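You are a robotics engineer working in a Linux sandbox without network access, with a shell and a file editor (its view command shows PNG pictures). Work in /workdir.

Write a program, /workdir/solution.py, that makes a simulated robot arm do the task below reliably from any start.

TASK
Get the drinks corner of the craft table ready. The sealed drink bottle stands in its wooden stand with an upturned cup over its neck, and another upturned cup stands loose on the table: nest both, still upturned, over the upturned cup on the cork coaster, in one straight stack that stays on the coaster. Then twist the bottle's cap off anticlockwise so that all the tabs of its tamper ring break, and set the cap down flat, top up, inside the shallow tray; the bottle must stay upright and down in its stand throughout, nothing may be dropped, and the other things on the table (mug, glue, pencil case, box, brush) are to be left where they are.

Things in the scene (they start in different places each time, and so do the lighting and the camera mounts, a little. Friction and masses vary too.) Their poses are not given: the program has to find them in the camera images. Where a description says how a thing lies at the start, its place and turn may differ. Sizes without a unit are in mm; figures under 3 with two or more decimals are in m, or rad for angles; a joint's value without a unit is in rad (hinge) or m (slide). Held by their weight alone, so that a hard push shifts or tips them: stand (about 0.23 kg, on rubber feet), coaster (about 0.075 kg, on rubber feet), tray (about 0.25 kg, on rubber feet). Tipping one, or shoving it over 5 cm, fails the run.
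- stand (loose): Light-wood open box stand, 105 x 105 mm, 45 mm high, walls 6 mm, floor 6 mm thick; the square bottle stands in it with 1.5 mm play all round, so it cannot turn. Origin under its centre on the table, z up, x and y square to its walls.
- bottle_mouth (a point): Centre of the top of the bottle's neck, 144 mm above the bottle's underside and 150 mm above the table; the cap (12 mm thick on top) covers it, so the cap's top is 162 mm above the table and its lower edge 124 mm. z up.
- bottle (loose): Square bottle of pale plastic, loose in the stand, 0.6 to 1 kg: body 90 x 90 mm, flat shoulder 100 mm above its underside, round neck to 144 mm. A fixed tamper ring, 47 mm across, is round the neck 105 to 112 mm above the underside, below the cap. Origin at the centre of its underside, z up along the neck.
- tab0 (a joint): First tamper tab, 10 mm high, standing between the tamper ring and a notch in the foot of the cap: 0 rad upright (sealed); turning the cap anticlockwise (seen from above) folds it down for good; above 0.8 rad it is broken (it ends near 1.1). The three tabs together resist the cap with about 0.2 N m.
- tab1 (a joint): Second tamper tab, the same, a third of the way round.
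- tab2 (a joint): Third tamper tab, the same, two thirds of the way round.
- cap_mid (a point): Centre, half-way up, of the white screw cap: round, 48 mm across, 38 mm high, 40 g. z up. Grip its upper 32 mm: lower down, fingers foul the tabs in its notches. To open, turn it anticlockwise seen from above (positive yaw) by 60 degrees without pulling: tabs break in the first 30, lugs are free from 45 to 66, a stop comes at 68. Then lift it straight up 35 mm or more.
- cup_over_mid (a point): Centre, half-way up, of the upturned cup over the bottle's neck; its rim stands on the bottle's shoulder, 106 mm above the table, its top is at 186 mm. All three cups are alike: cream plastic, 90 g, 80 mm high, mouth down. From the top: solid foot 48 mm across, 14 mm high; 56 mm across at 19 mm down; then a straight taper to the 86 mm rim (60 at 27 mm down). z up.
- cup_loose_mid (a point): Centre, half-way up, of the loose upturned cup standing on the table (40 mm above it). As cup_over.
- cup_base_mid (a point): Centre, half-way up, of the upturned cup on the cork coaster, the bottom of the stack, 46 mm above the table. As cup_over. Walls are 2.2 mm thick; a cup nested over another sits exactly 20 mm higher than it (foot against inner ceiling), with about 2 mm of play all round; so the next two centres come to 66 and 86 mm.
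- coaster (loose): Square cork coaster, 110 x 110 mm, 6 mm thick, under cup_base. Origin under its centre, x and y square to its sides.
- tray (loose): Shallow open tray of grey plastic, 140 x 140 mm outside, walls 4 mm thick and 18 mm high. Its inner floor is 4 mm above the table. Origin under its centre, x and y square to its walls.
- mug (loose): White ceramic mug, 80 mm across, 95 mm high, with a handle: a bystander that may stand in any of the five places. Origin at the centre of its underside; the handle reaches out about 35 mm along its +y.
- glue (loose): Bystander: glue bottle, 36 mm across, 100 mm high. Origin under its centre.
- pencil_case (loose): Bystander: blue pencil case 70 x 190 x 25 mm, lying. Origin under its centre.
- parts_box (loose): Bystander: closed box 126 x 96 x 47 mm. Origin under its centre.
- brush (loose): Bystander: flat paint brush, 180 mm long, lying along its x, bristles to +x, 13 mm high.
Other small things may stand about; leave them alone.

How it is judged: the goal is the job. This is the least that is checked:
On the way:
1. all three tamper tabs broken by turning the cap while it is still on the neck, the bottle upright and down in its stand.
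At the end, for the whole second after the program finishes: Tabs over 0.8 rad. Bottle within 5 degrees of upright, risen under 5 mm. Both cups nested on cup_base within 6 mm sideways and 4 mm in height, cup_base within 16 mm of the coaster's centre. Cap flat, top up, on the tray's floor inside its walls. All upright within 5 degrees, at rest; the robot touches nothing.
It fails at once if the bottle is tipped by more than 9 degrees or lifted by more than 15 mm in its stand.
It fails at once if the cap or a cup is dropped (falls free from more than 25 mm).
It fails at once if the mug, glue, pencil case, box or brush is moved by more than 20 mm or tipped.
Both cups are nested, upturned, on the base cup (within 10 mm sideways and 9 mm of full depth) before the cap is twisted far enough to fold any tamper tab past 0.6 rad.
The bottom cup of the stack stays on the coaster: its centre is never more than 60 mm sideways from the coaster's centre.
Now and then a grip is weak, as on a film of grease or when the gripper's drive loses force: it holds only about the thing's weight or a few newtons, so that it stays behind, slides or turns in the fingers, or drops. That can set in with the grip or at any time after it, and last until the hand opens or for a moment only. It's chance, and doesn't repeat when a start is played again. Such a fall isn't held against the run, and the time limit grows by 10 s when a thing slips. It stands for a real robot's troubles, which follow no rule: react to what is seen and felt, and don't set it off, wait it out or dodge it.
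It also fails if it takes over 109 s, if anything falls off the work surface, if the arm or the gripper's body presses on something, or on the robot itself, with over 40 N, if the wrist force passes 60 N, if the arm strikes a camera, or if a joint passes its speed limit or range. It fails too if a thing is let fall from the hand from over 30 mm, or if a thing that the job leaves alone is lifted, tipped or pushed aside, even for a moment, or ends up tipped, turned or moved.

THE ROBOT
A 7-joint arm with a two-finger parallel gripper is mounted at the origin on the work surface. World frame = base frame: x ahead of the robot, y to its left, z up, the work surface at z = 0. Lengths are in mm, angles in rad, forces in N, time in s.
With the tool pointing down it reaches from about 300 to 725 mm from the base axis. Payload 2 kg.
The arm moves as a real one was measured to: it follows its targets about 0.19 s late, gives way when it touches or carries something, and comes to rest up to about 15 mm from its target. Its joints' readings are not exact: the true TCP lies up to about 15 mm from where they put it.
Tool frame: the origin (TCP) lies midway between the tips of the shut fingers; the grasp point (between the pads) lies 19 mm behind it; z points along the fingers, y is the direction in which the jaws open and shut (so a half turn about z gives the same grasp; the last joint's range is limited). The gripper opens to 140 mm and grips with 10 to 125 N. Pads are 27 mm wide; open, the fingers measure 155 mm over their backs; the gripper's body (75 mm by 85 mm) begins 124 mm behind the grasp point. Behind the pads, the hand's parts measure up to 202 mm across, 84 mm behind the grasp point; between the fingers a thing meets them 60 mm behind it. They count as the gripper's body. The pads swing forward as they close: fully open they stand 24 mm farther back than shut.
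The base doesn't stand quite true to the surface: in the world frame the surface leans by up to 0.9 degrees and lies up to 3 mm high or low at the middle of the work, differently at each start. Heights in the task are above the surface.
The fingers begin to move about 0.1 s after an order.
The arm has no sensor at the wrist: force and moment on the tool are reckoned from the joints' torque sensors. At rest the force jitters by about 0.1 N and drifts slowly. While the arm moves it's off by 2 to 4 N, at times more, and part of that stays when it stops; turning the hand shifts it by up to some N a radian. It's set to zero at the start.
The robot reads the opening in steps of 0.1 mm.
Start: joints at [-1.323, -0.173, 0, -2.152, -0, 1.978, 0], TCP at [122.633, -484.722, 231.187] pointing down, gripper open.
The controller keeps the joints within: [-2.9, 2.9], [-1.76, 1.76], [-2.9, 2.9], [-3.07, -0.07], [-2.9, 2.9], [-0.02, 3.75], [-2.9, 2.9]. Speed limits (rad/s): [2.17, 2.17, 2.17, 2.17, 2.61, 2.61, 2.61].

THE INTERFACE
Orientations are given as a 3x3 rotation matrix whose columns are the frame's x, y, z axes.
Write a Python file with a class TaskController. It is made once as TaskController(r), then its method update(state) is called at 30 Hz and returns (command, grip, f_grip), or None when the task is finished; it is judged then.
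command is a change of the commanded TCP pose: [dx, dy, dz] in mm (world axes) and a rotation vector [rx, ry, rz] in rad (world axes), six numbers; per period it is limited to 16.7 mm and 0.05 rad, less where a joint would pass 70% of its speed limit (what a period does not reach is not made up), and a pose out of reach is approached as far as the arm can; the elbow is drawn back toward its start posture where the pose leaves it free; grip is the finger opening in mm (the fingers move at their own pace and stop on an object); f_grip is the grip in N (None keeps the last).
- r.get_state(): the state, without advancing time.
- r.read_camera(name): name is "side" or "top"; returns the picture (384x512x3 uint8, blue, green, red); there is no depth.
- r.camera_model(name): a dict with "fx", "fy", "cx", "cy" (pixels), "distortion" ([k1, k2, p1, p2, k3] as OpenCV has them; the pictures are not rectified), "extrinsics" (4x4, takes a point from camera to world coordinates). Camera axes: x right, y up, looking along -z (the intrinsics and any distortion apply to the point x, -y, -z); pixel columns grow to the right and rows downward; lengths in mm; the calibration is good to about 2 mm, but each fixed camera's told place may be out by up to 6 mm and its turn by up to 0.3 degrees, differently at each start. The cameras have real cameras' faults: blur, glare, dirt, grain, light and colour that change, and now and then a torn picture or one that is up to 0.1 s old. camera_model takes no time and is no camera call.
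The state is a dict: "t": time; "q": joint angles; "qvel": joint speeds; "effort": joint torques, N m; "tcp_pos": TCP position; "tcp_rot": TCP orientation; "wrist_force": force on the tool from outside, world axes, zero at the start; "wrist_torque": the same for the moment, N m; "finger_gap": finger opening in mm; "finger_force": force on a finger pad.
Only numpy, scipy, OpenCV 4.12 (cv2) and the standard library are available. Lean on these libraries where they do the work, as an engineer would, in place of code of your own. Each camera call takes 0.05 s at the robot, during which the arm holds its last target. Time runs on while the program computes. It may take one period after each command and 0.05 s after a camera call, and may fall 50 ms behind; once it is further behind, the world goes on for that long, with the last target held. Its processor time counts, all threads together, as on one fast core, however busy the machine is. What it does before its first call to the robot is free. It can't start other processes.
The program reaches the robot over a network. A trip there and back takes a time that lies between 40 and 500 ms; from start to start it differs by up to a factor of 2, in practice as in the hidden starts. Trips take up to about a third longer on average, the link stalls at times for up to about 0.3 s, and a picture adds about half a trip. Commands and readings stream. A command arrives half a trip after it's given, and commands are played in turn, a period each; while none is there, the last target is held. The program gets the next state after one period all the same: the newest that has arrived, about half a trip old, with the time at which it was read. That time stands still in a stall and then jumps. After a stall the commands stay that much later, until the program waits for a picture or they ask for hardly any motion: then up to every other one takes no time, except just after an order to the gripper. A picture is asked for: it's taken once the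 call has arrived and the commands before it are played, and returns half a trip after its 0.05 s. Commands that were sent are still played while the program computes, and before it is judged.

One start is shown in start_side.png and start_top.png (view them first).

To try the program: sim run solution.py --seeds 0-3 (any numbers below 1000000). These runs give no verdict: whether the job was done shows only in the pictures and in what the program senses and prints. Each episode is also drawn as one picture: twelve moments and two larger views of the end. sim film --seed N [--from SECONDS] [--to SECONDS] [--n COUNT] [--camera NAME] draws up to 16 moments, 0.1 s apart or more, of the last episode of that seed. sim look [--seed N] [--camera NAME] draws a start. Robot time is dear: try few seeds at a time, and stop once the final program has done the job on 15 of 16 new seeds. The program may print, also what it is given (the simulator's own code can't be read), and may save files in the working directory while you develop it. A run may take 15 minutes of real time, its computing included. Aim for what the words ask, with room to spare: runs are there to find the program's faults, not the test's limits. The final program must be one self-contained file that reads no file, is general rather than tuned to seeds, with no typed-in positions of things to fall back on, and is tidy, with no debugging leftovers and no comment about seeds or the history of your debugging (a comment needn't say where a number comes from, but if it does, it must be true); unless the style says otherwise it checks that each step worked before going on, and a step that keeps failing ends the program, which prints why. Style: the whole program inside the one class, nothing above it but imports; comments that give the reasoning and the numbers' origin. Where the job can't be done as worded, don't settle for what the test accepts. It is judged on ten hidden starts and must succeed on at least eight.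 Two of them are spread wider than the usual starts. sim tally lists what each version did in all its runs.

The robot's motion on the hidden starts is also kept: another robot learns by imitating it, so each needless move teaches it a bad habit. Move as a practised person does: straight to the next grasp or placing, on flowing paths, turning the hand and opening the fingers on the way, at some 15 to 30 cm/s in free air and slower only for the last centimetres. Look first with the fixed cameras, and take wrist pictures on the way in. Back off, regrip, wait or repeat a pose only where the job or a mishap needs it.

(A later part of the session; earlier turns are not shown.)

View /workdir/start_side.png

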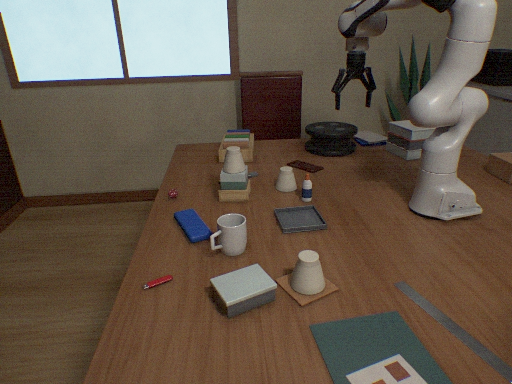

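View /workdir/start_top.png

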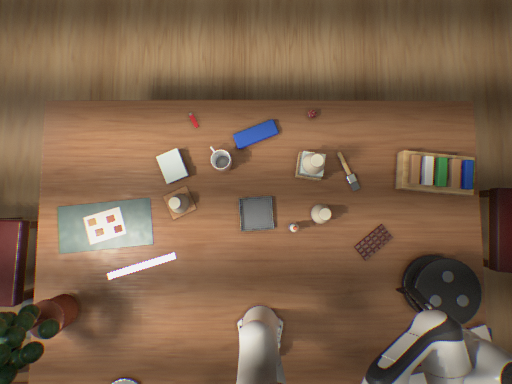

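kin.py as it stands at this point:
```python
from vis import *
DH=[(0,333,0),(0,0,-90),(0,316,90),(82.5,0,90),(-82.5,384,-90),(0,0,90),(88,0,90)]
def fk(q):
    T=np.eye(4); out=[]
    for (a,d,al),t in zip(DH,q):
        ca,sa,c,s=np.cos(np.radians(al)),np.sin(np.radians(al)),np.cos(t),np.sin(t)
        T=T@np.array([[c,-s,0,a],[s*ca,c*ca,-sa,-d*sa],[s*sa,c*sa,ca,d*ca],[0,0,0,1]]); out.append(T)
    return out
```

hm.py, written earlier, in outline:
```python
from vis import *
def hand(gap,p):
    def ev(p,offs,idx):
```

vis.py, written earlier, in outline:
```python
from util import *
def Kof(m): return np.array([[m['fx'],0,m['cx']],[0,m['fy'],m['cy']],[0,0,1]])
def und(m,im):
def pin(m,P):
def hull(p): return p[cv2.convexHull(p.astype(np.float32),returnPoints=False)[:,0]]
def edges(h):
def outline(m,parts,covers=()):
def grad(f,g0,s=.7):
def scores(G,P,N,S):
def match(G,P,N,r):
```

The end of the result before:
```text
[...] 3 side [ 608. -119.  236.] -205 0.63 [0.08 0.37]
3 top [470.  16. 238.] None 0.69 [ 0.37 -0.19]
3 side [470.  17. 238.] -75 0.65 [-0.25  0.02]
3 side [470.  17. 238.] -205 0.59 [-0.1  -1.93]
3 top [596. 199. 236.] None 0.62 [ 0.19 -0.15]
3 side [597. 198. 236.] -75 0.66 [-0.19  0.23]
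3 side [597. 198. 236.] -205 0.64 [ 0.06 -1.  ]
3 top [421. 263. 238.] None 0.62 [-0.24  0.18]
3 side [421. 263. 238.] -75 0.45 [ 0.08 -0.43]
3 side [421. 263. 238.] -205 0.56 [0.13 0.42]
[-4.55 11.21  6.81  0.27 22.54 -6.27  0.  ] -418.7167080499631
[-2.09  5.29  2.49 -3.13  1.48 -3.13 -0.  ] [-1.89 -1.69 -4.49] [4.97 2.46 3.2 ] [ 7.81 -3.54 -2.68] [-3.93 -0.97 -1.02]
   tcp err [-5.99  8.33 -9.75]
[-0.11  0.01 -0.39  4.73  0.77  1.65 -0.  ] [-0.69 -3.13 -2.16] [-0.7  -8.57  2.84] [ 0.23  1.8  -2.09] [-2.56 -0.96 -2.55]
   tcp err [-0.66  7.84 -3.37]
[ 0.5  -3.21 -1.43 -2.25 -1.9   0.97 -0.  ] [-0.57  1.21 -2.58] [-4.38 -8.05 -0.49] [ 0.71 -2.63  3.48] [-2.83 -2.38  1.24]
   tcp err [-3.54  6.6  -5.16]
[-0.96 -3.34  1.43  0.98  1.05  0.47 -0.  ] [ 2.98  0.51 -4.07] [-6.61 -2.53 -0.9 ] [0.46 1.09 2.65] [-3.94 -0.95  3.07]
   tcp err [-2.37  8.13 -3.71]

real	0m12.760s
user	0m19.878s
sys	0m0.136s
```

```bash
cd /workdir; cat > a4.py <<'E'
from kin import *; from hm import hand
import glob
from scipy.optimize import least_squares
p={'iy': 12.7, 'iz': -170.1, 'oy': 28.6, 'oz': -178.1, 'ky': 20.2, 'kz': 21.0, 'wi': 15.5, 'ri': 5.5, 'wo': 12.5, 'ro': 5.0, 'wp': 12.0, 'tp': 6.5, 'br': 36.0, 'bz0': -241.0, 'bz1': -189.5, 'py': 39.0, 'pz': -175.5, 'ey': 18.5, 'ez': -145.0, 'pw': 16.0, 'back': 11.5, 'bl': 34.0}
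def tool(q):
    T=fk(q)[-1]; return T[:3,:3],T[:3,3]+350.87*T[:3,2]
def cam(m,e):
    E=m['extrinsics'].copy(); E[:3,3]+=e[:3]; E[:3,:3]=Ro.from_rotvec(e[3:]).as_matrix()@E[:3,:3]; return {**m,'extrinsics':E}
D=[pickle.load(open(f,'rb')) for f in sorted(glob.glob('data/e*.pkl'))]; n=len(D)
x=np.zeros(10+19*n); x[7]=-419; x[4]=.02; x[1]=.01
pics=[]
for k,d in enumerate(D):
    for nm,im,st in d['pics']:
        if nm=='top' and st['t']<1: continue
        m=d[nm+'_m']; raw=und(m,im); im=np.sqrt(raw)
        pics.append((k,nm,m,st,grad(-im.mean(2),.6) if nm=='top' else grad(-(im[...,2]-.5*im[...,0]),.3),raw))
def st8(x,k,nm,m,st):
    e=x[10+19*k:29+19*k]; q=st['q']+x[:7]+e[:7]
    if nm=='top': q[6]=0
    return cam(m,e[7:13] if nm=='side' else e[13:]),*tool(q)
for it in range(5):
    obs=[]
    for k,nm,m,st,G,raw in pics:
        c,R,t=st8(x,k,nm,m,st); W=lambda ps:[q@R.T+t for q in ps]; h=hand(st['finger_gap'],p)
        gs=[([rings((33,x[7]))+[x[8],x[9],0]],[],None)] if nm=='top' else [(h,[],-110),(h[:10],h[10:],-75),(h[10:],h[:10],-205)]
        for a,b,z in gs:
            P,N=outline(c,W(a),W(b)); sh,s=match(G,P,N,10 if it==0 else 4)
            obs.append((k,nm,m,st,z,pin(c,t+R@([0,0,z] if z else x[[8,9,7]]))+sh,s))
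    def res(x):
        r=[]
        for k,nm,m,st,z,uv,s in obs:
            c,R,t=st8(x,k,nm,m,st); r.append((uv-pin(c,t+R@([0,0,z] if z else x[[8,9,7]])))/{None:.15,-110:np.array([5,.3]),-75:np.array([.2,5]),-205:np.array([.2,5])}[z])
        return np.r_[np.ravel(r),x[:7]/.02,x[10:]/np.tile(np.r_[[.004]*7,[3]*3,[.002]*3,[3]*3,[.002]*3],n)]
    x=least_squares(res,x,x_scale='jac',loss='soft_l1',f_scale=2,max_nfev=8).x
    if it in(1,2,3):
        def ev(p):
            tot=0
            for k,nm,m,st,G,raw in pics:
                if nm=='side' and abs(Ro.from_matrix(st['tcp_rot']).as_euler('zyx')[0])>.7 and st['t']>1:
                    c,R,t=st8(x,k,nm,m,st); P,N=outline(c,[q@R.T+t for q in hand(st['finger_gap'],p)]); tot+=scores(G,P,N,np.mgrid[-3:4,-4:5].reshape(2,-1).T*.25).max()
            return tot
        for k in p:
            vs=p[k]+np.array([-2,-1,-.5,0,.5,1,2]); p[k]=float(vs[np.argmax([ev({**p,k:v}) for v in vs])])
        print({k:round(v,1) for k,v in p.items()})
for i,(k,nm,m,st,z,uv,s) in enumerate(obs):
    c,R,t=st8(x,k,nm,m,st); r=uv-pin(c,t+R@([0,0,z] if z else x[[8,9,7]]))
    print(*(('\n',k,nm,st['tcp_pos'].round()) if z in(None,-110) else ()),round(s,2),r,end=' | ')
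print();print(x[:7]*1000,x[7:10])
for k in range(n):
    e=x[10+19*k:29+19*k]; print(e[:7]*1000,e[7:10],e[10:13]*1000,e[13:16],e[16:]*1000); q=D[k]['pics'][6][2]['q']; print('   tcp err',tool(q+x[:7]+e[:7])[1]-tool(q)[1])
ims=[]
for k,nm,m,st,G,raw in pics:
    if nm=='side' and st['finger_gap']<120 and st['tcp_pos'][1]>-200 and len(ims)<8:
        c,R,t=st8(x,k,nm,m,st); P,N=outline(c,[q@R.T+t for q in hand(st['finger_gap'],p)]); w=np.ptp(P[:,1])+20
        o,f=crop(((raw/255)**.6*255).astype(np.uint8),(P.max(0)+P.min(0))/2,w,480/w)
        for q in f(P): cv2.circle(o,tuple(np.round(q).astype(int)),1,(0,255,0),-1)
        ims.append(o)
cv2.imwrite('m.png',grid(ims,4))
E
time OMP_NUM_THREADS=1 python3 a4.py
```

View /workdir/m.png

```text
{'iy': 13.2, 'iz': -170.1, 'oy': 29.6, 'oz': -177.1, 'ky': 22.2, 'kz': 21.5, 'wi': 13.5, 'ri': 5.5, 'wo': 11.5, 'ro': 5.0, 'wp': 10.0, 'tp': 7.0, 'br': 36.5, 'bz0': -241.5, 'bz1': -187.5, 'py': 39.5, 'pz': -175.5, 'ey': 19.0, 'ez': -145.5, 'pw': 14.0, 'back': 12.5, 'bl': 34.0}
{'iy': 13.2, 'iz': -170.6, 'oy': 29.6, 'oz': -177.1, 'ky': 21.7, 'kz': 22.5, 'wi': 12.5, 'ri': 5.5, 'wo': 11.5, 'ro': 5.0, 'wp': 10.0, 'tp': 7.0, 'br': 36.5, 'bz0': -241.0, 'bz1': -187.5, 'py': 40.5, 'pz': -176.0, 'ey': 19.5, 'ez': -145.5, 'pw': 13.0, 'back': 12.5, 'bl': 34.0}
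{'iy': 13.2, 'iz': -170.6, 'oy': 29.6, 'oz': -177.1, 'ky': 21.7, 'kz': 22.5, 'wi': 12.5, 'ri': 5.5, 'wo': 11.5, 'ro': 5.0, 'wp': 10.0, 'tp': 7.0, 'br': 36.5, 'bz0': -241.5, 'bz1': -188.0, 'py': 40.5, 'pz': -176.0, 'ey': 19.5, 'ez': -145.5, 'pw': 13.0, 'back': 12.5, 'bl': 34.0}

 0 side [ 123. -485.  230.] 0.68 [0.11 0.82] | 0.68 [0.11 0.82] | 0.68 [-0.09  0.39] | 
 0 side [ 420. -270.  246.] 0.57 [ 0.49 -1.06] | 0.6 [0.43 1.06] | 0.67 [-0.2  -1.68] | 
 0 top [ 420. -270.  246.] 0.67 [-0.07  0.21] | 
 0 side [ 560. -148.  246.] 0.59 [-0.31 -1.76] | 0.63 [-0.25  1.43] | 0.61 [-0.   -1.94] | 
 0 top [ 560. -148.  246.] 0.7 [-0.08 -0.05] | 
 0 side [470.  18. 249.] 0.52 [-0.13 -0.71] | 0.53 [-0.32  1.41] | 0.65 [-0.07 -1.71] | 
 0 top [470.  18. 249.] 0.71 [ 0.06 -0.19] | 
 0 side [469.  20. 249.] 0.59 [0.43 0.85] | 0.61 [0.43 1.1 ] | 0.59 [ 0.06 -0.77] | 
 0 top [469.  21. 249.] 0.7 [ 0.12 -0.12] | 
 0 side [598. 179. 246.] 0.69 [-0.24  0.34] | 0.72 [-0.3   0.58] | 0.65 [ 0.32 -0.91] | 
 0 top [598. 179. 246.] 0.6 [-0.06 -0.05] | 
 0 side [432. 256. 248.] 0.43 [ 0.18 -0.05] | 0.4 [0.05 0.63] | 0.52 [ 0.18 -0.36] | 
 0 top [432. 256. 248.] 0.67 [0.01 0.3 ] | 
 0 side [480. 478. 327.] 0.64 [0.13 0.03] | 0.66 [0.13 0.09] | 0.59 [-0.05 -0.01] | 
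 0 side [480. 478. 327.] 0.64 [-0.06  0.03] | 0.65 [0.   0.09] | 0.58 [-0.24 -0.01] | 
 0 side [484. 475. 327.] 0.58 [-0.43  0.16] | 0.58 [-0.55 -0.16] | 0.62 [0.14 0.36] | 
 0 side [484. 475. 327.] 0.58 [-0.43  0.22] | 0.58 [-0.55 -0.1 ] | 0.62 [0.14 0.36] | 
 0 side [483. 475. 327.] 0.53 [ 0.27 -0.22] | 0.59 [ 0.26 -0.72] | 0.39 [-0.23  0.48] | 
 0 side [483. 475. 327.] 0.53 [ 0.2  -0.22] | 0.59 [ 0.26 -0.66] | 0.39 [0.08 0.48] | 
 0 side [479. 479. 327.] 0.62 [0.19 0.22] | 0.63 [0.19 0.59] | 0.61 [ 0.2  -0.01] | 
 0 side [479. 479. 327.] 0.62 [-0.24  0.09] | 0.63 [-0.25  0.34] | 0.59 [-0.3  -0.14] | 
 0 side [481. 477. 327.] 0.58 [ 0.2  -0.09] | 0.57 [ 0.32 -0.35] | 0.61 [-0.11 -0.08] | 
 0 side [481. 477. 327.] 0.57 [ 0.13 -0.09] | 0.57 [ 0.13 -0.29] | 0.6 [-0.11 -0.01] | 
 1 side [ 123. -484.  230.] 0.49 [-0.14 -0.15] | 0.47 [-0.27  0.04] | 0.59 [ 0.3  -0.46] | 
 1 top [ 429. -270.  236.] 0.65 [-0.07 -0.01] | 
 1 side [ 429. -269.  236.] 0.53 [0.18 0.38] | 0.5 [0.17 0.51] | 0.63 [-0.01  0.38] | 
 1 top [ 608. -119.  236.] 0.66 [-0.14 -0.1 ] | 
 1 side [ 608. -119.  236.] 0.49 [-0.01  0.23] | 0.47 [0.05 0.61] | 0.57 [-0.13  0.16] | 
 1 top [470.  16. 238.] 0.73 [ 0.38 -0.04] | 
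 1 side [470.  17. 238.] 0.39 [-0.13 -2.65] | 0.4 [-0.32  0.85] | 0.61 [ 0.44 -3.09] | 
 1 top [597. 198. 236.] 0.59 [0.36 0.01] | 
 1 side [597. 198. 236.] 0.55 [-0.01  0.75] | 0.56 [-0.07  0.25] | 0.54 [-0.    0.99] | 
 1 top [421. 263. 238.] 0.6 [-0.51  0.12] | 
 1 side [421. 263. 238.] 0.36 [ 0.06 -0.37] | 0.34 [0.18 0.13] | 0.46 [-0.18 -0.82] | 
 2 side [ 123. -485.  230.] 0.64 [-0.04 -0.23] | 0.63 [-0.1  -0.11] | 0.67 [ 0.07 -0.61] | 
 2 top [ 429. -270.  236.] 0.67 [-0.08  0.03] | 
 2 side [ 430. -269.  236.] 0.56 [0.   0.95] | 0.54 [0.01 0.83] | 0.64 [-0.02  1.07] | 
 2 top [ 608. -118.  236.] 0.71 [-0.25 -0.04] | 
 2 side [ 608. -119.  236.] 0.54 [-0.    0.54] | 0.55 [-0.06  0.48] | 0.53 [-0.02  0.66] | 
 2 top [470.  16. 238.] 0.73 [ 0.44 -0.04] | 
 2 side [470.  17. 238.] 0.37 [ 0.06 -0.87] | 0.37 [-0.05  0.51] | 0.5 [ 0.3  -2.12] | 
 2 top [597. 198. 236.] 0.63 [ 0.53 -0.05] | 
 2 side [597. 198. 236.] 0.55 [0.   0.11] | 0.59 [0.07 0.61] | 0.43 [-0.08 -0.15] | 
 2 top [421. 263. 238.] 0.58 [-0.44  0.09] | 
 2 side [421. 263. 238.] 0.43 [-0.03 -0.3 ] | 0.4 [-0.15 -0.42] | 0.5 [ 0.08 -0.24] | 
 3 side [ 123. -485.  230.] 0.56 [-0.12  0.22] | 0.53 [-0.11  0.22] | 0.65 [-0.06  0.15] | 
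 3 top [ 429. -270.  236.] 0.63 [-0.11 -0.  ] | 
 3 side [ 429. -269.  236.] 0.58 [0.31 0.71] | 0.56 [0.38 0.52] | 0.65 [-0.01  0.83] | 
 3 top [ 608. -119.  236.] 0.66 [-0.05  0.14] | 
 3 side [ 608. -119.  236.] 0.64 [-0.01  0.31] | 0.63 [-0.07  0.19] | 0.64 [0.05 0.74] | 
 3 top [470.  16. 238.] 0.72 [ 0.5  -0.12] | 
 3 side [470.  17. 238.] 0.59 [ 0.   -1.44] | 0.63 [ 0.07 -0.18] | 0.57 [-0.51 -2.2 ] | 
 3 top [596. 199. 236.] 0.59 [ 0.07 -0.1 ] | 
 3 side [597. 198. 236.] 0.67 [-0.14 -0.34] | 0.69 [-0.19  0.17] | 0.65 [ 0.1  -0.92] | 
 3 top [421. 263. 238.] 0.61 [-0.19  0.08] | 
 3 side [421. 263. 238.] 0.51 [0.07 0.04] | 0.5 [ 0.01 -0.4 ] | 0.56 [0.26 0.46] | 
[-3.19 16.46  5.35  1.47 21.53 -6.07  0.  ] [-424.07   -4.67   -0.44]
[-0.36  1.87  0.5  -2.84  1.38 -1.37  0.  ] [-0.77 -0.55 -3.3 ] [ 5.45 -1.28  2.23] [ 4.36 -4.33 -1.42] [-2.57 -0.67 -1.43]
   tcp err [-4.83  8.02 -9.67]
[ 0.85  1.13 -0.66  4.44 -0.63  1.16  0.  ] [ 1.51 -0.95 -4.03] [ 0.9  -2.28  2.69] [-1.68  1.66 -1.91] [-2.07 -0.62 -2.03]
   tcp err [-1.01  7.6  -5.85]
[-0.06 -0.87 -0.59 -1.42 -1.26  1.11  0.  ] [ 1.48  1.54 -2.76] [-0.69 -0.98 -0.14] [-0.48 -1.82  3.94] [-4.38 -1.23  0.73]
   tcp err [-3.31  6.8  -7.63]
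[-0.56 -1.49  0.96  0.26  1.28 -1.14  0.  ] [ 3.92  0.41 -4.93] [-3.51  1.   -0.79] [-1.02  1.34  2.25] [-4.79 -0.31  2.42]
   tcp err [-3.35  8.03 -6.78]

real	0m43.139s
user	0m43.278s
sys	0m0.168s
```

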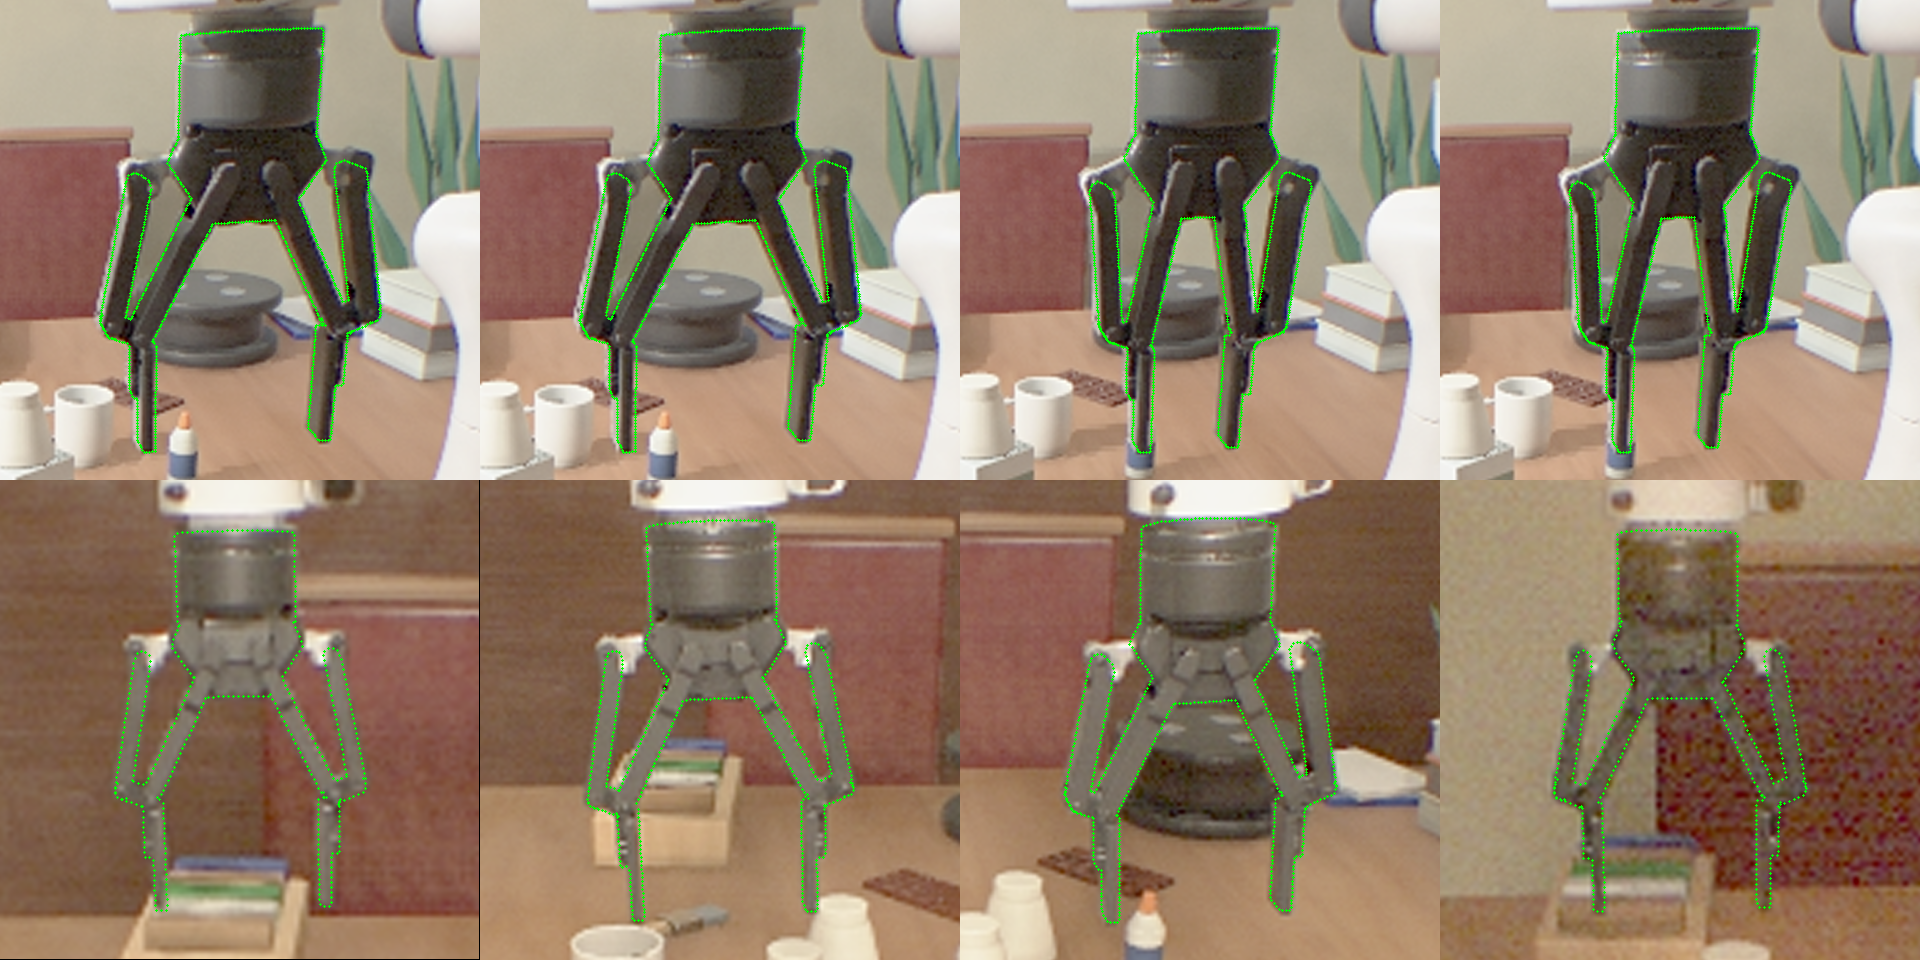

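```bash
cd /workdir; cat > det.py <<'E'
from vis import *
import glob,time
from scipy.optimize import linear_sum_assignment
def box(a,b,z0,z1,yaw):
    c,s=np.cos(yaw),np.sin(yaw)
    return np.array([[c*x-s*y,s*x+c*y,z] for x in(-a/2,a/2) for y in(-b/2,b/2) for z in(z0,z1)])
def cup(z): return [rings((43,z),(28,z+61),(24,z+66)),rings((24,z+66),(24,z+80))]
def back(m,uv,z):
    E=m['extrinsics']; d=E[:3,:3]@[(uv[0]-m['cx'])/m['fx'],-(uv[1]-m['cy'])/m['fy'],-1]
    return E[:3,3]+d*(z-E[2,3])/d[2]
def match1(G,P,N,r):
    S=np.mgrid[-r:r+1,-r:r+1].reshape(2,-1).T*1.; s=scores(G,P,N,S); return S[s.argmax()],s.max()
def detect(m,im):
    l=np.log(im+12); pale=l[...,0]-l[...,2]; Gp=grad(pale,.05,.9); Gl=grad(l.mean(2),.04); Gh=grad(l[...,1]-l[...,2],.012,1.)
    pc=np.minimum(pale,np.median(pale[120:260,130:380])+.5)
    dog=cv2.GaussianBlur(pc,(0,0),7)-cv2.GaussianBlur(pc,(0,0),24)
    vs,us=np.nonzero((dog==cv2.dilate(dog,np.ones((13,13))))&(dog>.02))
    C=[(u,v) for u,v in zip(us,vs) if 250<np.hypot(*back(m,(u,v),40)[:2])<780 and back(m,(u,v),40)[0]>200]
    Y=np.radians(np.arange(0,90,10))
    models={'cup':(25,[[(cup(0),1,Gp),([rings((24,80))],.5,Gl)]]),
      'mug':(60,[[([rings((40,0),(40,95))],1,Gp),([rings((35,95))],-.5,Gl)]]),
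      'bottle':(100,[[([box(90,90,60,106,y)]+cup(106),1,Gp),([rings((24,186))],.5,Gl)] for y in Y]),
      'tray':(10,[[([box(140,140,0,18,y)],1.5,Gp)] for y in Y]),
      'glue':(40,[[([rings((18,0),(18,70))],1,Gp),([rings((7,90))],-.5,Gp)]])}
    S=np.mgrid[-6:7,-6:7].reshape(2,-1).T*1.
    tab={}
    for n,(h,alts) in models.items():
        tab[n]=[]
        for c in C:
            p=back(m,c,h)*[1,1,0]; best=(-9,)
            for i,alt in enumerate(alts):
                s=sum(w*scores(G,*outline(m,[q+p for q in parts]),S) for parts,w,G in alt)/1.5
                if s.max()>best[0]: best=(s.max(),back(m,c+S[s.argmax()],h)[:2],i)
            tab[n].append(best)
    names=['cup','cup','mug','bottle','tray','glue']
    M=np.array([[b[0] for b in tab[n]] for n in names]); r,c=linear_sum_assignment(-M)
    out=[]
    for i,j in zip(r,c):
        rest=[M[i,k] for k in range(len(C)) if k not in (c[:2] if i<2 else [j])]
        out.append((names[i],*tab[names[i]][j],max(rest)))
    co=[]
    S=np.mgrid[-2:3,-2:3].reshape(2,-1).T*1.
    for o in out[:2]:
        p=np.r_[o[2],0]; b=[]
        for y in np.radians(np.arange(0,90,5)):
            P,N=outline(m,[box(110,110,6,6,y)+p],[q+p for q in cup(6)]); b.append(scores(Gh,P,N,S).max())
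        co.append(max(b))
    return out,co
if __name__=='__main__':
    m=pickle.load(open('data/c004.pkl','rb'))['top_m']; ims=[]; XY=[]
    for s in range(72):
        raw=cv2.imread(f'looks/{s}_top.png'); im=und(m,raw); t=time.time(); out,co=detect(m,im)
        print(s,' '.join('%s %.2f/%.2f'%(o[0],o[1],o[4]) for o in out),np.sort(co),round(time.time()-t,2))
        o2=cv2.resize(im.astype(np.uint8),None,fx=1.25,fy=1.25); XY.append([o[2] for o in out])
        for i,o in enumerate(out):
            n=o[0][0].upper() if i>1 else 'C' if co[i]==max(co) else 'L'
            cv2.putText(o2,n,tuple((pin(m,np.r_[o[2],0])*1.25+[14,-8]).astype(int)),0,.5,(0,255,0),2)
        ims.append(o2[130:350,160:480])
    cv2.imwrite('m.png',grid(ims[:36],6)); cv2.imwrite('m2.png',grid(ims[36:],6))
    XY=np.array(XY); print(XY.min(0),XY.max(0)); D=np.linalg.norm(XY[:,:,None]-XY[:,None],axis=3); print(D.min(0))
E
OMP_NUM_THREADS=1 python3 det.py
```

View /workdir/m.png

View /workdir/m2.png

```text
0 cup 0.65/0.34 cup 0.59/0.34 mug 0.51/0.22 bottle 0.65/0.42 tray 0.67/0.37 glue 0.65/0.39 [0.21 0.53] 0.13
1 cup 0.67/0.41 cup 0.66/0.41 mug 0.47/0.30 bottle 0.60/0.45 tray 0.72/0.40 glue 0.61/0.30 [0.21 0.65] 0.13
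2 cup 0.74/0.40 cup 0.65/0.40 mug 0.61/0.25 bottle 0.63/0.50 tray 0.76/0.38 glue 0.72/0.38 [0.19 0.36] 0.11
3 cup 0.63/0.41 cup 0.62/0.41 mug 0.52/0.23 bottle 0.65/0.37 tray 0.76/0.36 glue 0.60/0.32 [0.16 0.25] 0.12
4 cup 0.67/0.42 cup 0.59/0.42 mug 0.51/0.27 bottle 0.62/0.48 tray 0.72/0.37 glue 0.64/0.38 [0.19 0.53] 0.11
5 cup 0.63/0.43 cup 0.59/0.43 mug 0.44/0.28 bottle 0.56/0.39 tray 0.69/0.38 glue 0.56/0.34 [0.18 0.5 ] 0.14
6 cup 0.66/0.43 cup 0.63/0.43 mug 0.58/0.28 bottle 0.64/0.52 tray 0.74/0.44 glue 0.39/0.36 [0.3  0.49] 0.13
7 cup 0.71/0.39 cup 0.63/0.39 mug 0.52/0.23 bottle 0.62/0.41 tray 0.73/0.36 glue 0.64/0.33 [0.25 0.52] 0.12
8 cup 0.67/0.43 cup 0.60/0.43 mug 0.50/0.25 bottle 0.64/0.49 tray 0.73/0.42 glue 0.58/0.40 [0.19 0.57] 0.12
9 cup 0.64/0.48 cup 0.63/0.48 mug 0.42/0.29 bottle 0.60/0.43 tray 0.66/0.40 glue 0.56/0.40 [0.25 0.62] 0.14
10 cup 0.69/0.47 cup 0.63/0.47 mug 0.44/0.26 bottle 0.62/0.42 tray 0.69/0.38 glue 0.67/0.40 [0.16 0.66] 0.14
11 cup 0.58/0.37 cup 0.52/0.37 mug 0.47/0.28 bottle 0.56/0.44 tray 0.68/0.45 glue 0.33/0.30 [0.17 0.55] 0.14
12 cup 0.65/0.46 cup 0.63/0.46 mug 0.58/0.27 bottle 0.61/0.46 tray 0.77/0.42 glue 0.69/0.35 [0.18 0.59] 0.14
13 cup 0.62/0.44 cup 0.52/0.44 mug 0.57/0.26 bottle 0.62/0.40 tray 0.64/0.39 glue 0.58/0.38 [0.37 0.41] 0.12
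14 cup 0.65/0.43 cup 0.63/0.43 mug 0.50/0.26 bottle 0.57/0.39 tray 0.69/0.39 glue 0.58/0.35 [0.2  0.48] 0.11
15 cup 0.69/0.44 cup 0.67/0.44 mug 0.50/0.28 bottle 0.66/0.50 tray 0.67/0.39 glue 0.64/0.33 [0.2  0.58] 0.14
16 cup 0.67/0.47 cup 0.61/0.47 mug 0.53/0.29 bottle 0.63/0.49 tray 0.71/0.42 glue 0.66/0.37 [0.2 0.6] 0.12
17 cup 0.67/0.41 cup 0.66/0.41 mug 0.52/0.26 bottle 0.62/0.46 tray 0.70/0.39 glue 0.61/0.33 [0.16 0.39] 0.14
18 cup 0.64/0.49 cup 0.60/0.49 mug 0.50/0.30 bottle 0.59/0.45 tray 0.71/0.40 glue 0.60/0.44 [0.14 0.4 ] 0.14
19 cup 0.68/0.43 cup 0.58/0.43 mug 0.51/0.27 bottle 0.64/0.44 tray 0.71/0.37 glue 0.64/0.31 [0.22 0.67] 0.13
20 cup 0.66/0.44 cup 0.63/0.44 mug 0.51/0.24 bottle 0.65/0.38 tray 0.74/0.46 glue 0.67/0.37 [0.19 0.42] 0.14
21 cup 0.66/0.39 cup 0.65/0.39 mug 0.57/0.27 bottle 0.67/0.45 tray 0.69/0.44 glue 0.66/0.36 [0.19 0.62] 0.13
22 cup 0.67/0.41 cup 0.64/0.41 mug 0.54/0.27 bottle 0.55/0.36 tray 0.69/0.41 glue 0.36/0.35 [0.21 0.63] 0.12
23 cup 0.68/0.40 cup 0.63/0.40 mug 0.50/0.24 bottle 0.65/0.43 tray 0.69/0.34 glue 0.35/0.31 [0.13 0.6 ] 0.13
24 cup 0.73/0.48 cup 0.66/0.48 mug 0.56/0.23 bottle 0.67/0.44 tray 0.77/0.37 glue 0.67/0.41 [0.18 0.61] 0.13
25 cup 0.67/0.42 cup 0.61/0.42 mug 0.44/0.35 bottle 0.64/0.40 tray 0.67/0.41 glue 0.61/0.35 [0.18 0.3 ] 0.14
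26 cup 0.62/0.42 cup 0.55/0.42 mug 0.50/0.29 bottle 0.61/0.37 tray 0.67/0.39 glue 0.63/0.31 [0.13 0.42] 0.13
27 cup 0.64/0.40 cup 0.63/0.40 mug 0.54/0.25 bottle 0.62/0.41 tray 0.75/0.39 glue 0.62/0.35 [0.16 0.64] 0.14
28 cup 0.61/0.40 cup 0.61/0.40 mug 0.49/0.23 bottle 0.60/0.52 tray 0.71/0.40 glue 0.62/0.34 [0.26 0.67] 0.11
29 cup 0.69/0.39 cup 0.66/0.39 mug 0.58/0.25 bottle 0.60/0.43 tray 0.76/0.41 glue 0.32/0.33 [0.2  0.52] 0.12
30 cup 0.65/0.47 cup 0.64/0.47 mug 0.59/0.30 bottle 0.63/0.49 tray 0.75/0.41 glue 0.71/0.36 [0.19 0.64] 0.11
31 cup 0.58/0.38 cup 0.55/0.38 mug 0.50/0.26 bottle 0.61/0.38 tray 0.65/0.39 glue 0.64/0.37 [0.22 0.38] 0.12
32 cup 0.55/0.40 cup 0.54/0.40 mug 0.49/0.34 bottle 0.55/0.40 tray 0.68/0.44 glue 0.53/0.29 [0.29 0.62] 0.13
33 cup 0.73/0.42 cup 0.62/0.42 mug 0.57/0.24 bottle 0.64/0.48 tray 0.76/0.37 glue 0.69/0.39 [0.15 0.65] 0.13
34 cup 0.68/0.46 cup 0.66/0.46 mug 0.51/0.29 bottle 0.64/0.53 tray 0.72/0.41 glue 0.42/0.41 [0.1  0.57] 0.12
35 cup 0.66/0.38 cup 0.61/0.38 mug 0.56/0.29 bottle 0.61/0.42 tray 0.73/0.40 glue 0.64/0.33 [0.19 0.52] 0.12
36 cup 0.68/0.45 cup 0.66/0.45 mug 0.62/0.27 bottle 0.61/0.49 tray 0.73/0.38 glue 0.63/0.38 [0.23 0.54] 0.12
37 cup 0.66/0.39 cup 0.63/0.39 mug 0.57/0.28 bottle 0.59/0.49 tray 0.72/0.44 glue 0.69/0.34 [0.23 0.58] 0.12
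38 cup 0.72/0.43 cup 0.59/0.43 mug 0.56/0.30 bottle 0.66/0.42 tray 0.74/0.40 glue 0.38/0.32 [0.32 0.64] 0.12
39 cup 0.53/0.39 cup 0.49/0.39 mug 0.39/0.28 bottle 0.60/0.41 tray 0.63/0.35 glue 0.35/0.30 [0.22 0.36] 0.11
40 cup 0.67/0.42 cup 0.65/0.42 mug 0.42/0.26 bottle 0.61/0.38 tray 0.73/0.40 glue 0.65/0.35 [0.2  0.53] 0.11
41 cup 0.61/0.29 cup 0.61/0.29 mug 0.40/0.19 bottle 0.53/0.42 tray 0.70/0.34 glue 0.34/0.30 [0.26 0.66] 0.11
42 cup 0.69/0.40 cup 0.64/0.40 mug 0.46/0.25 bottle 0.57/0.43 tray 0.75/0.39 glue 0.66/0.42 [0.2  0.49] 0.12
43 cup 0.66/0.47 cup 0.66/0.47 mug 0.59/0.26 bottle 0.64/0.40 tray 0.76/0.38 glue 0.61/0.37 [0.21 0.5 ] 0.12
44 cup 0.59/0.38 cup 0.59/0.38 mug 0.44/0.24 bottle 0.58/0.44 tray 0.67/0.49 glue 0.31/0.31 [0.22 0.41] 0.12
45 cup 0.66/0.42 cup 0.64/0.42 mug 0.61/0.26 bottle 0.58/0.47 tray 0.72/0.41 glue 0.38/0.34 [0.19 0.74] 0.13
46 cup 0.60/0.37 cup 0.59/0.37 mug 0.58/0.28 bottle 0.62/0.42 tray 0.78/0.41 glue 0.69/0.36 [0.2  0.59] 0.13
47 cup 0.65/0.41 cup 0.63/0.41 mug 0.54/0.31 bottle 0.60/0.46 tray 0.68/0.48 glue 0.64/0.33 [0.17 0.48] 0.14
48 cup 0.66/0.45 cup 0.64/0.45 mug 0.57/0.25 bottle 0.57/0.52 tray 0.71/0.38 glue 0.70/0.33 [0.27 0.68] 0.11
49 cup 0.64/0.41 cup 0.63/0.41 mug 0.55/0.30 bottle 0.64/0.50 tray 0.74/0.41 glue 0.69/0.34 [0.24 0.66] 0.13
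50 cup 0.64/0.41 cup 0.63/0.41 mug 0.59/0.25 bottle 0.57/0.52 tray 0.75/0.41 glue 0.66/0.35 [0.2  0.55] 0.14
51 cup 0.69/0.43 cup 0.64/0.43 mug 0.54/0.26 bottle 0.61/0.41 tray 0.74/0.40 glue 0.64/0.40 [0.18 0.63] 0.12
52 cup 0.63/0.33 cup 0.62/0.33 mug 0.56/0.26 bottle 0.66/0.48 tray 0.75/0.45 glue 0.72/0.35 [0.18 0.64] 0.13
53 cup 0.64/0.40 cup 0.59/0.40 mug 0.56/0.24 bottle 0.62/0.38 tray 0.70/0.40 glue 0.64/0.37 [0.27 0.58] 0.13
54 cup 0.66/0.45 cup 0.64/0.45 mug 0.53/0.30 bottle 0.65/0.44 tray 0.74/0.38 glue 0.66/0.40 [0.16 0.58] 0.13
55 cup 0.65/0.36 cup 0.60/0.36 mug 0.46/0.25 bottle 0.59/0.43 tray 0.70/0.40 glue 0.39/0.30 [0.18 0.51] 0.13
56 cup 0.67/0.45 cup 0.67/0.45 mug 0.49/0.25 bottle 0.62/0.46 tray 0.73/0.38 glue 0.60/0.35 [0.2 0.5] 0.15
57 cup 0.72/0.40 cup 0.65/0.40 mug 0.56/0.29 bottle 0.60/0.48 tray 0.74/0.44 glue 0.65/0.36 [0.24 0.7 ] 0.14
58 cup 0.66/0.40 cup 0.62/0.40 mug 0.50/0.24 bottle 0.58/0.42 tray 0.71/0.39 glue 0.64/0.33 [0.24 0.52] 0.13
59 cup 0.59/0.33 cup 0.52/0.33 mug 0.47/0.30 bottle 0.58/0.42 tray 0.65/0.36 glue 0.62/0.33 [0.19 0.62] 0.13
60 cup 0.60/0.42 cup 0.58/0.42 mug 0.45/0.28 bottle 0.60/0.40 tray 0.73/0.44 glue 0.61/0.34 [0.17 0.45] 0.13
61 cup 0.68/0.38 cup 0.65/0.38 mug 0.59/0.29 bottle 0.63/0.39 tray 0.74/0.37 glue 0.33/0.32 [0.28 0.5 ] 0.11
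62 cup 0.65/0.40 cup 0.56/0.40 mug 0.54/0.26 bottle 0.60/0.45 tray 0.73/0.42 glue 0.65/0.40 [0.21 0.59] 0.12
63 cup 0.63/0.41 cup 0.61/0.41 mug 0.61/0.27 bottle 0.61/0.44 tray 0.76/0.38 glue 0.71/0.41 [0.16 0.71] 0.12
64 cup 0.63/0.42 cup 0.50/0.42 mug 0.49/0.27 bottle 0.55/0.41 tray 0.68/0.39 glue 0.65/0.36 [0.3  0.51] 0.12
65 cup 0.66/0.44 cup 0.63/0.44 mug 0.54/0.28 bottle 0.59/0.41 tray 0.75/0.39 glue 0.63/0.46 [0.34 0.42] 0.13
66 cup 0.75/0.46 cup 0.70/0.46 mug 0.55/0.26 bottle 0.65/0.49 tray 0.76/0.42 glue 0.70/0.36 [0.17 0.63] 0.14
67 cup 0.66/0.37 cup 0.64/0.37 mug 0.51/0.28 bottle 0.67/0.38 tray 0.74/0.38 glue 0.66/0.41 [0.28 0.41] 0.12
68 cup 0.64/0.37 cup 0.61/0.37 mug 0.47/0.23 bottle 0.56/0.49 tray 0.72/0.36 glue 0.63/0.34 [0.2  0.47] 0.12
69 cup 0.67/0.43 cup 0.64/0.43 mug 0.55/0.35 bottle 0.65/0.47 tray 0.68/0.37 glue 0.69/0.40 [0.29 0.47] 0.12
70 cup 0.71/0.48 cup 0.68/0.48 mug 0.51/0.26 bottle 0.65/0.55 tray 0.71/0.38 glue 0.67/0.37 [0.15 0.61] 0.13
71 cup 0.72/0.41 cup 0.68/0.41 mug 0.56/0.30 bottle 0.67/0.47 tray 0.74/0.41 glue 0.37/0.32 [0.21 0.58] 0.11
[[ 361.59 -402.28]
 [ 347.99 -367.85]
 [ 323.07 -289.85]
 [ 343.46 -353.07]
 [ 354.98 -397.4 ]
 [ 207.77 -405.43]] [[717.47 365.95]
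 [701.69 356.76]
 [719.09 298.62]
 [680.06 329.83]
 [721.57 369.54]
 [661.31 601.51]]
[[  0.   141.61 112.18 140.88 145.9  103.18]
 [141.61   0.   114.77 143.89 150.78 102.27]
 [112.18 114.77   0.   134.61 152.92 133.12]
 [140.88 143.89 134.61   0.   169.68 128.6 ]
 [145.9  150.78 152.92 169.68   0.   140.55]
 [103.18 102.27 133.12 128.6  140.55   0.  ]]
```

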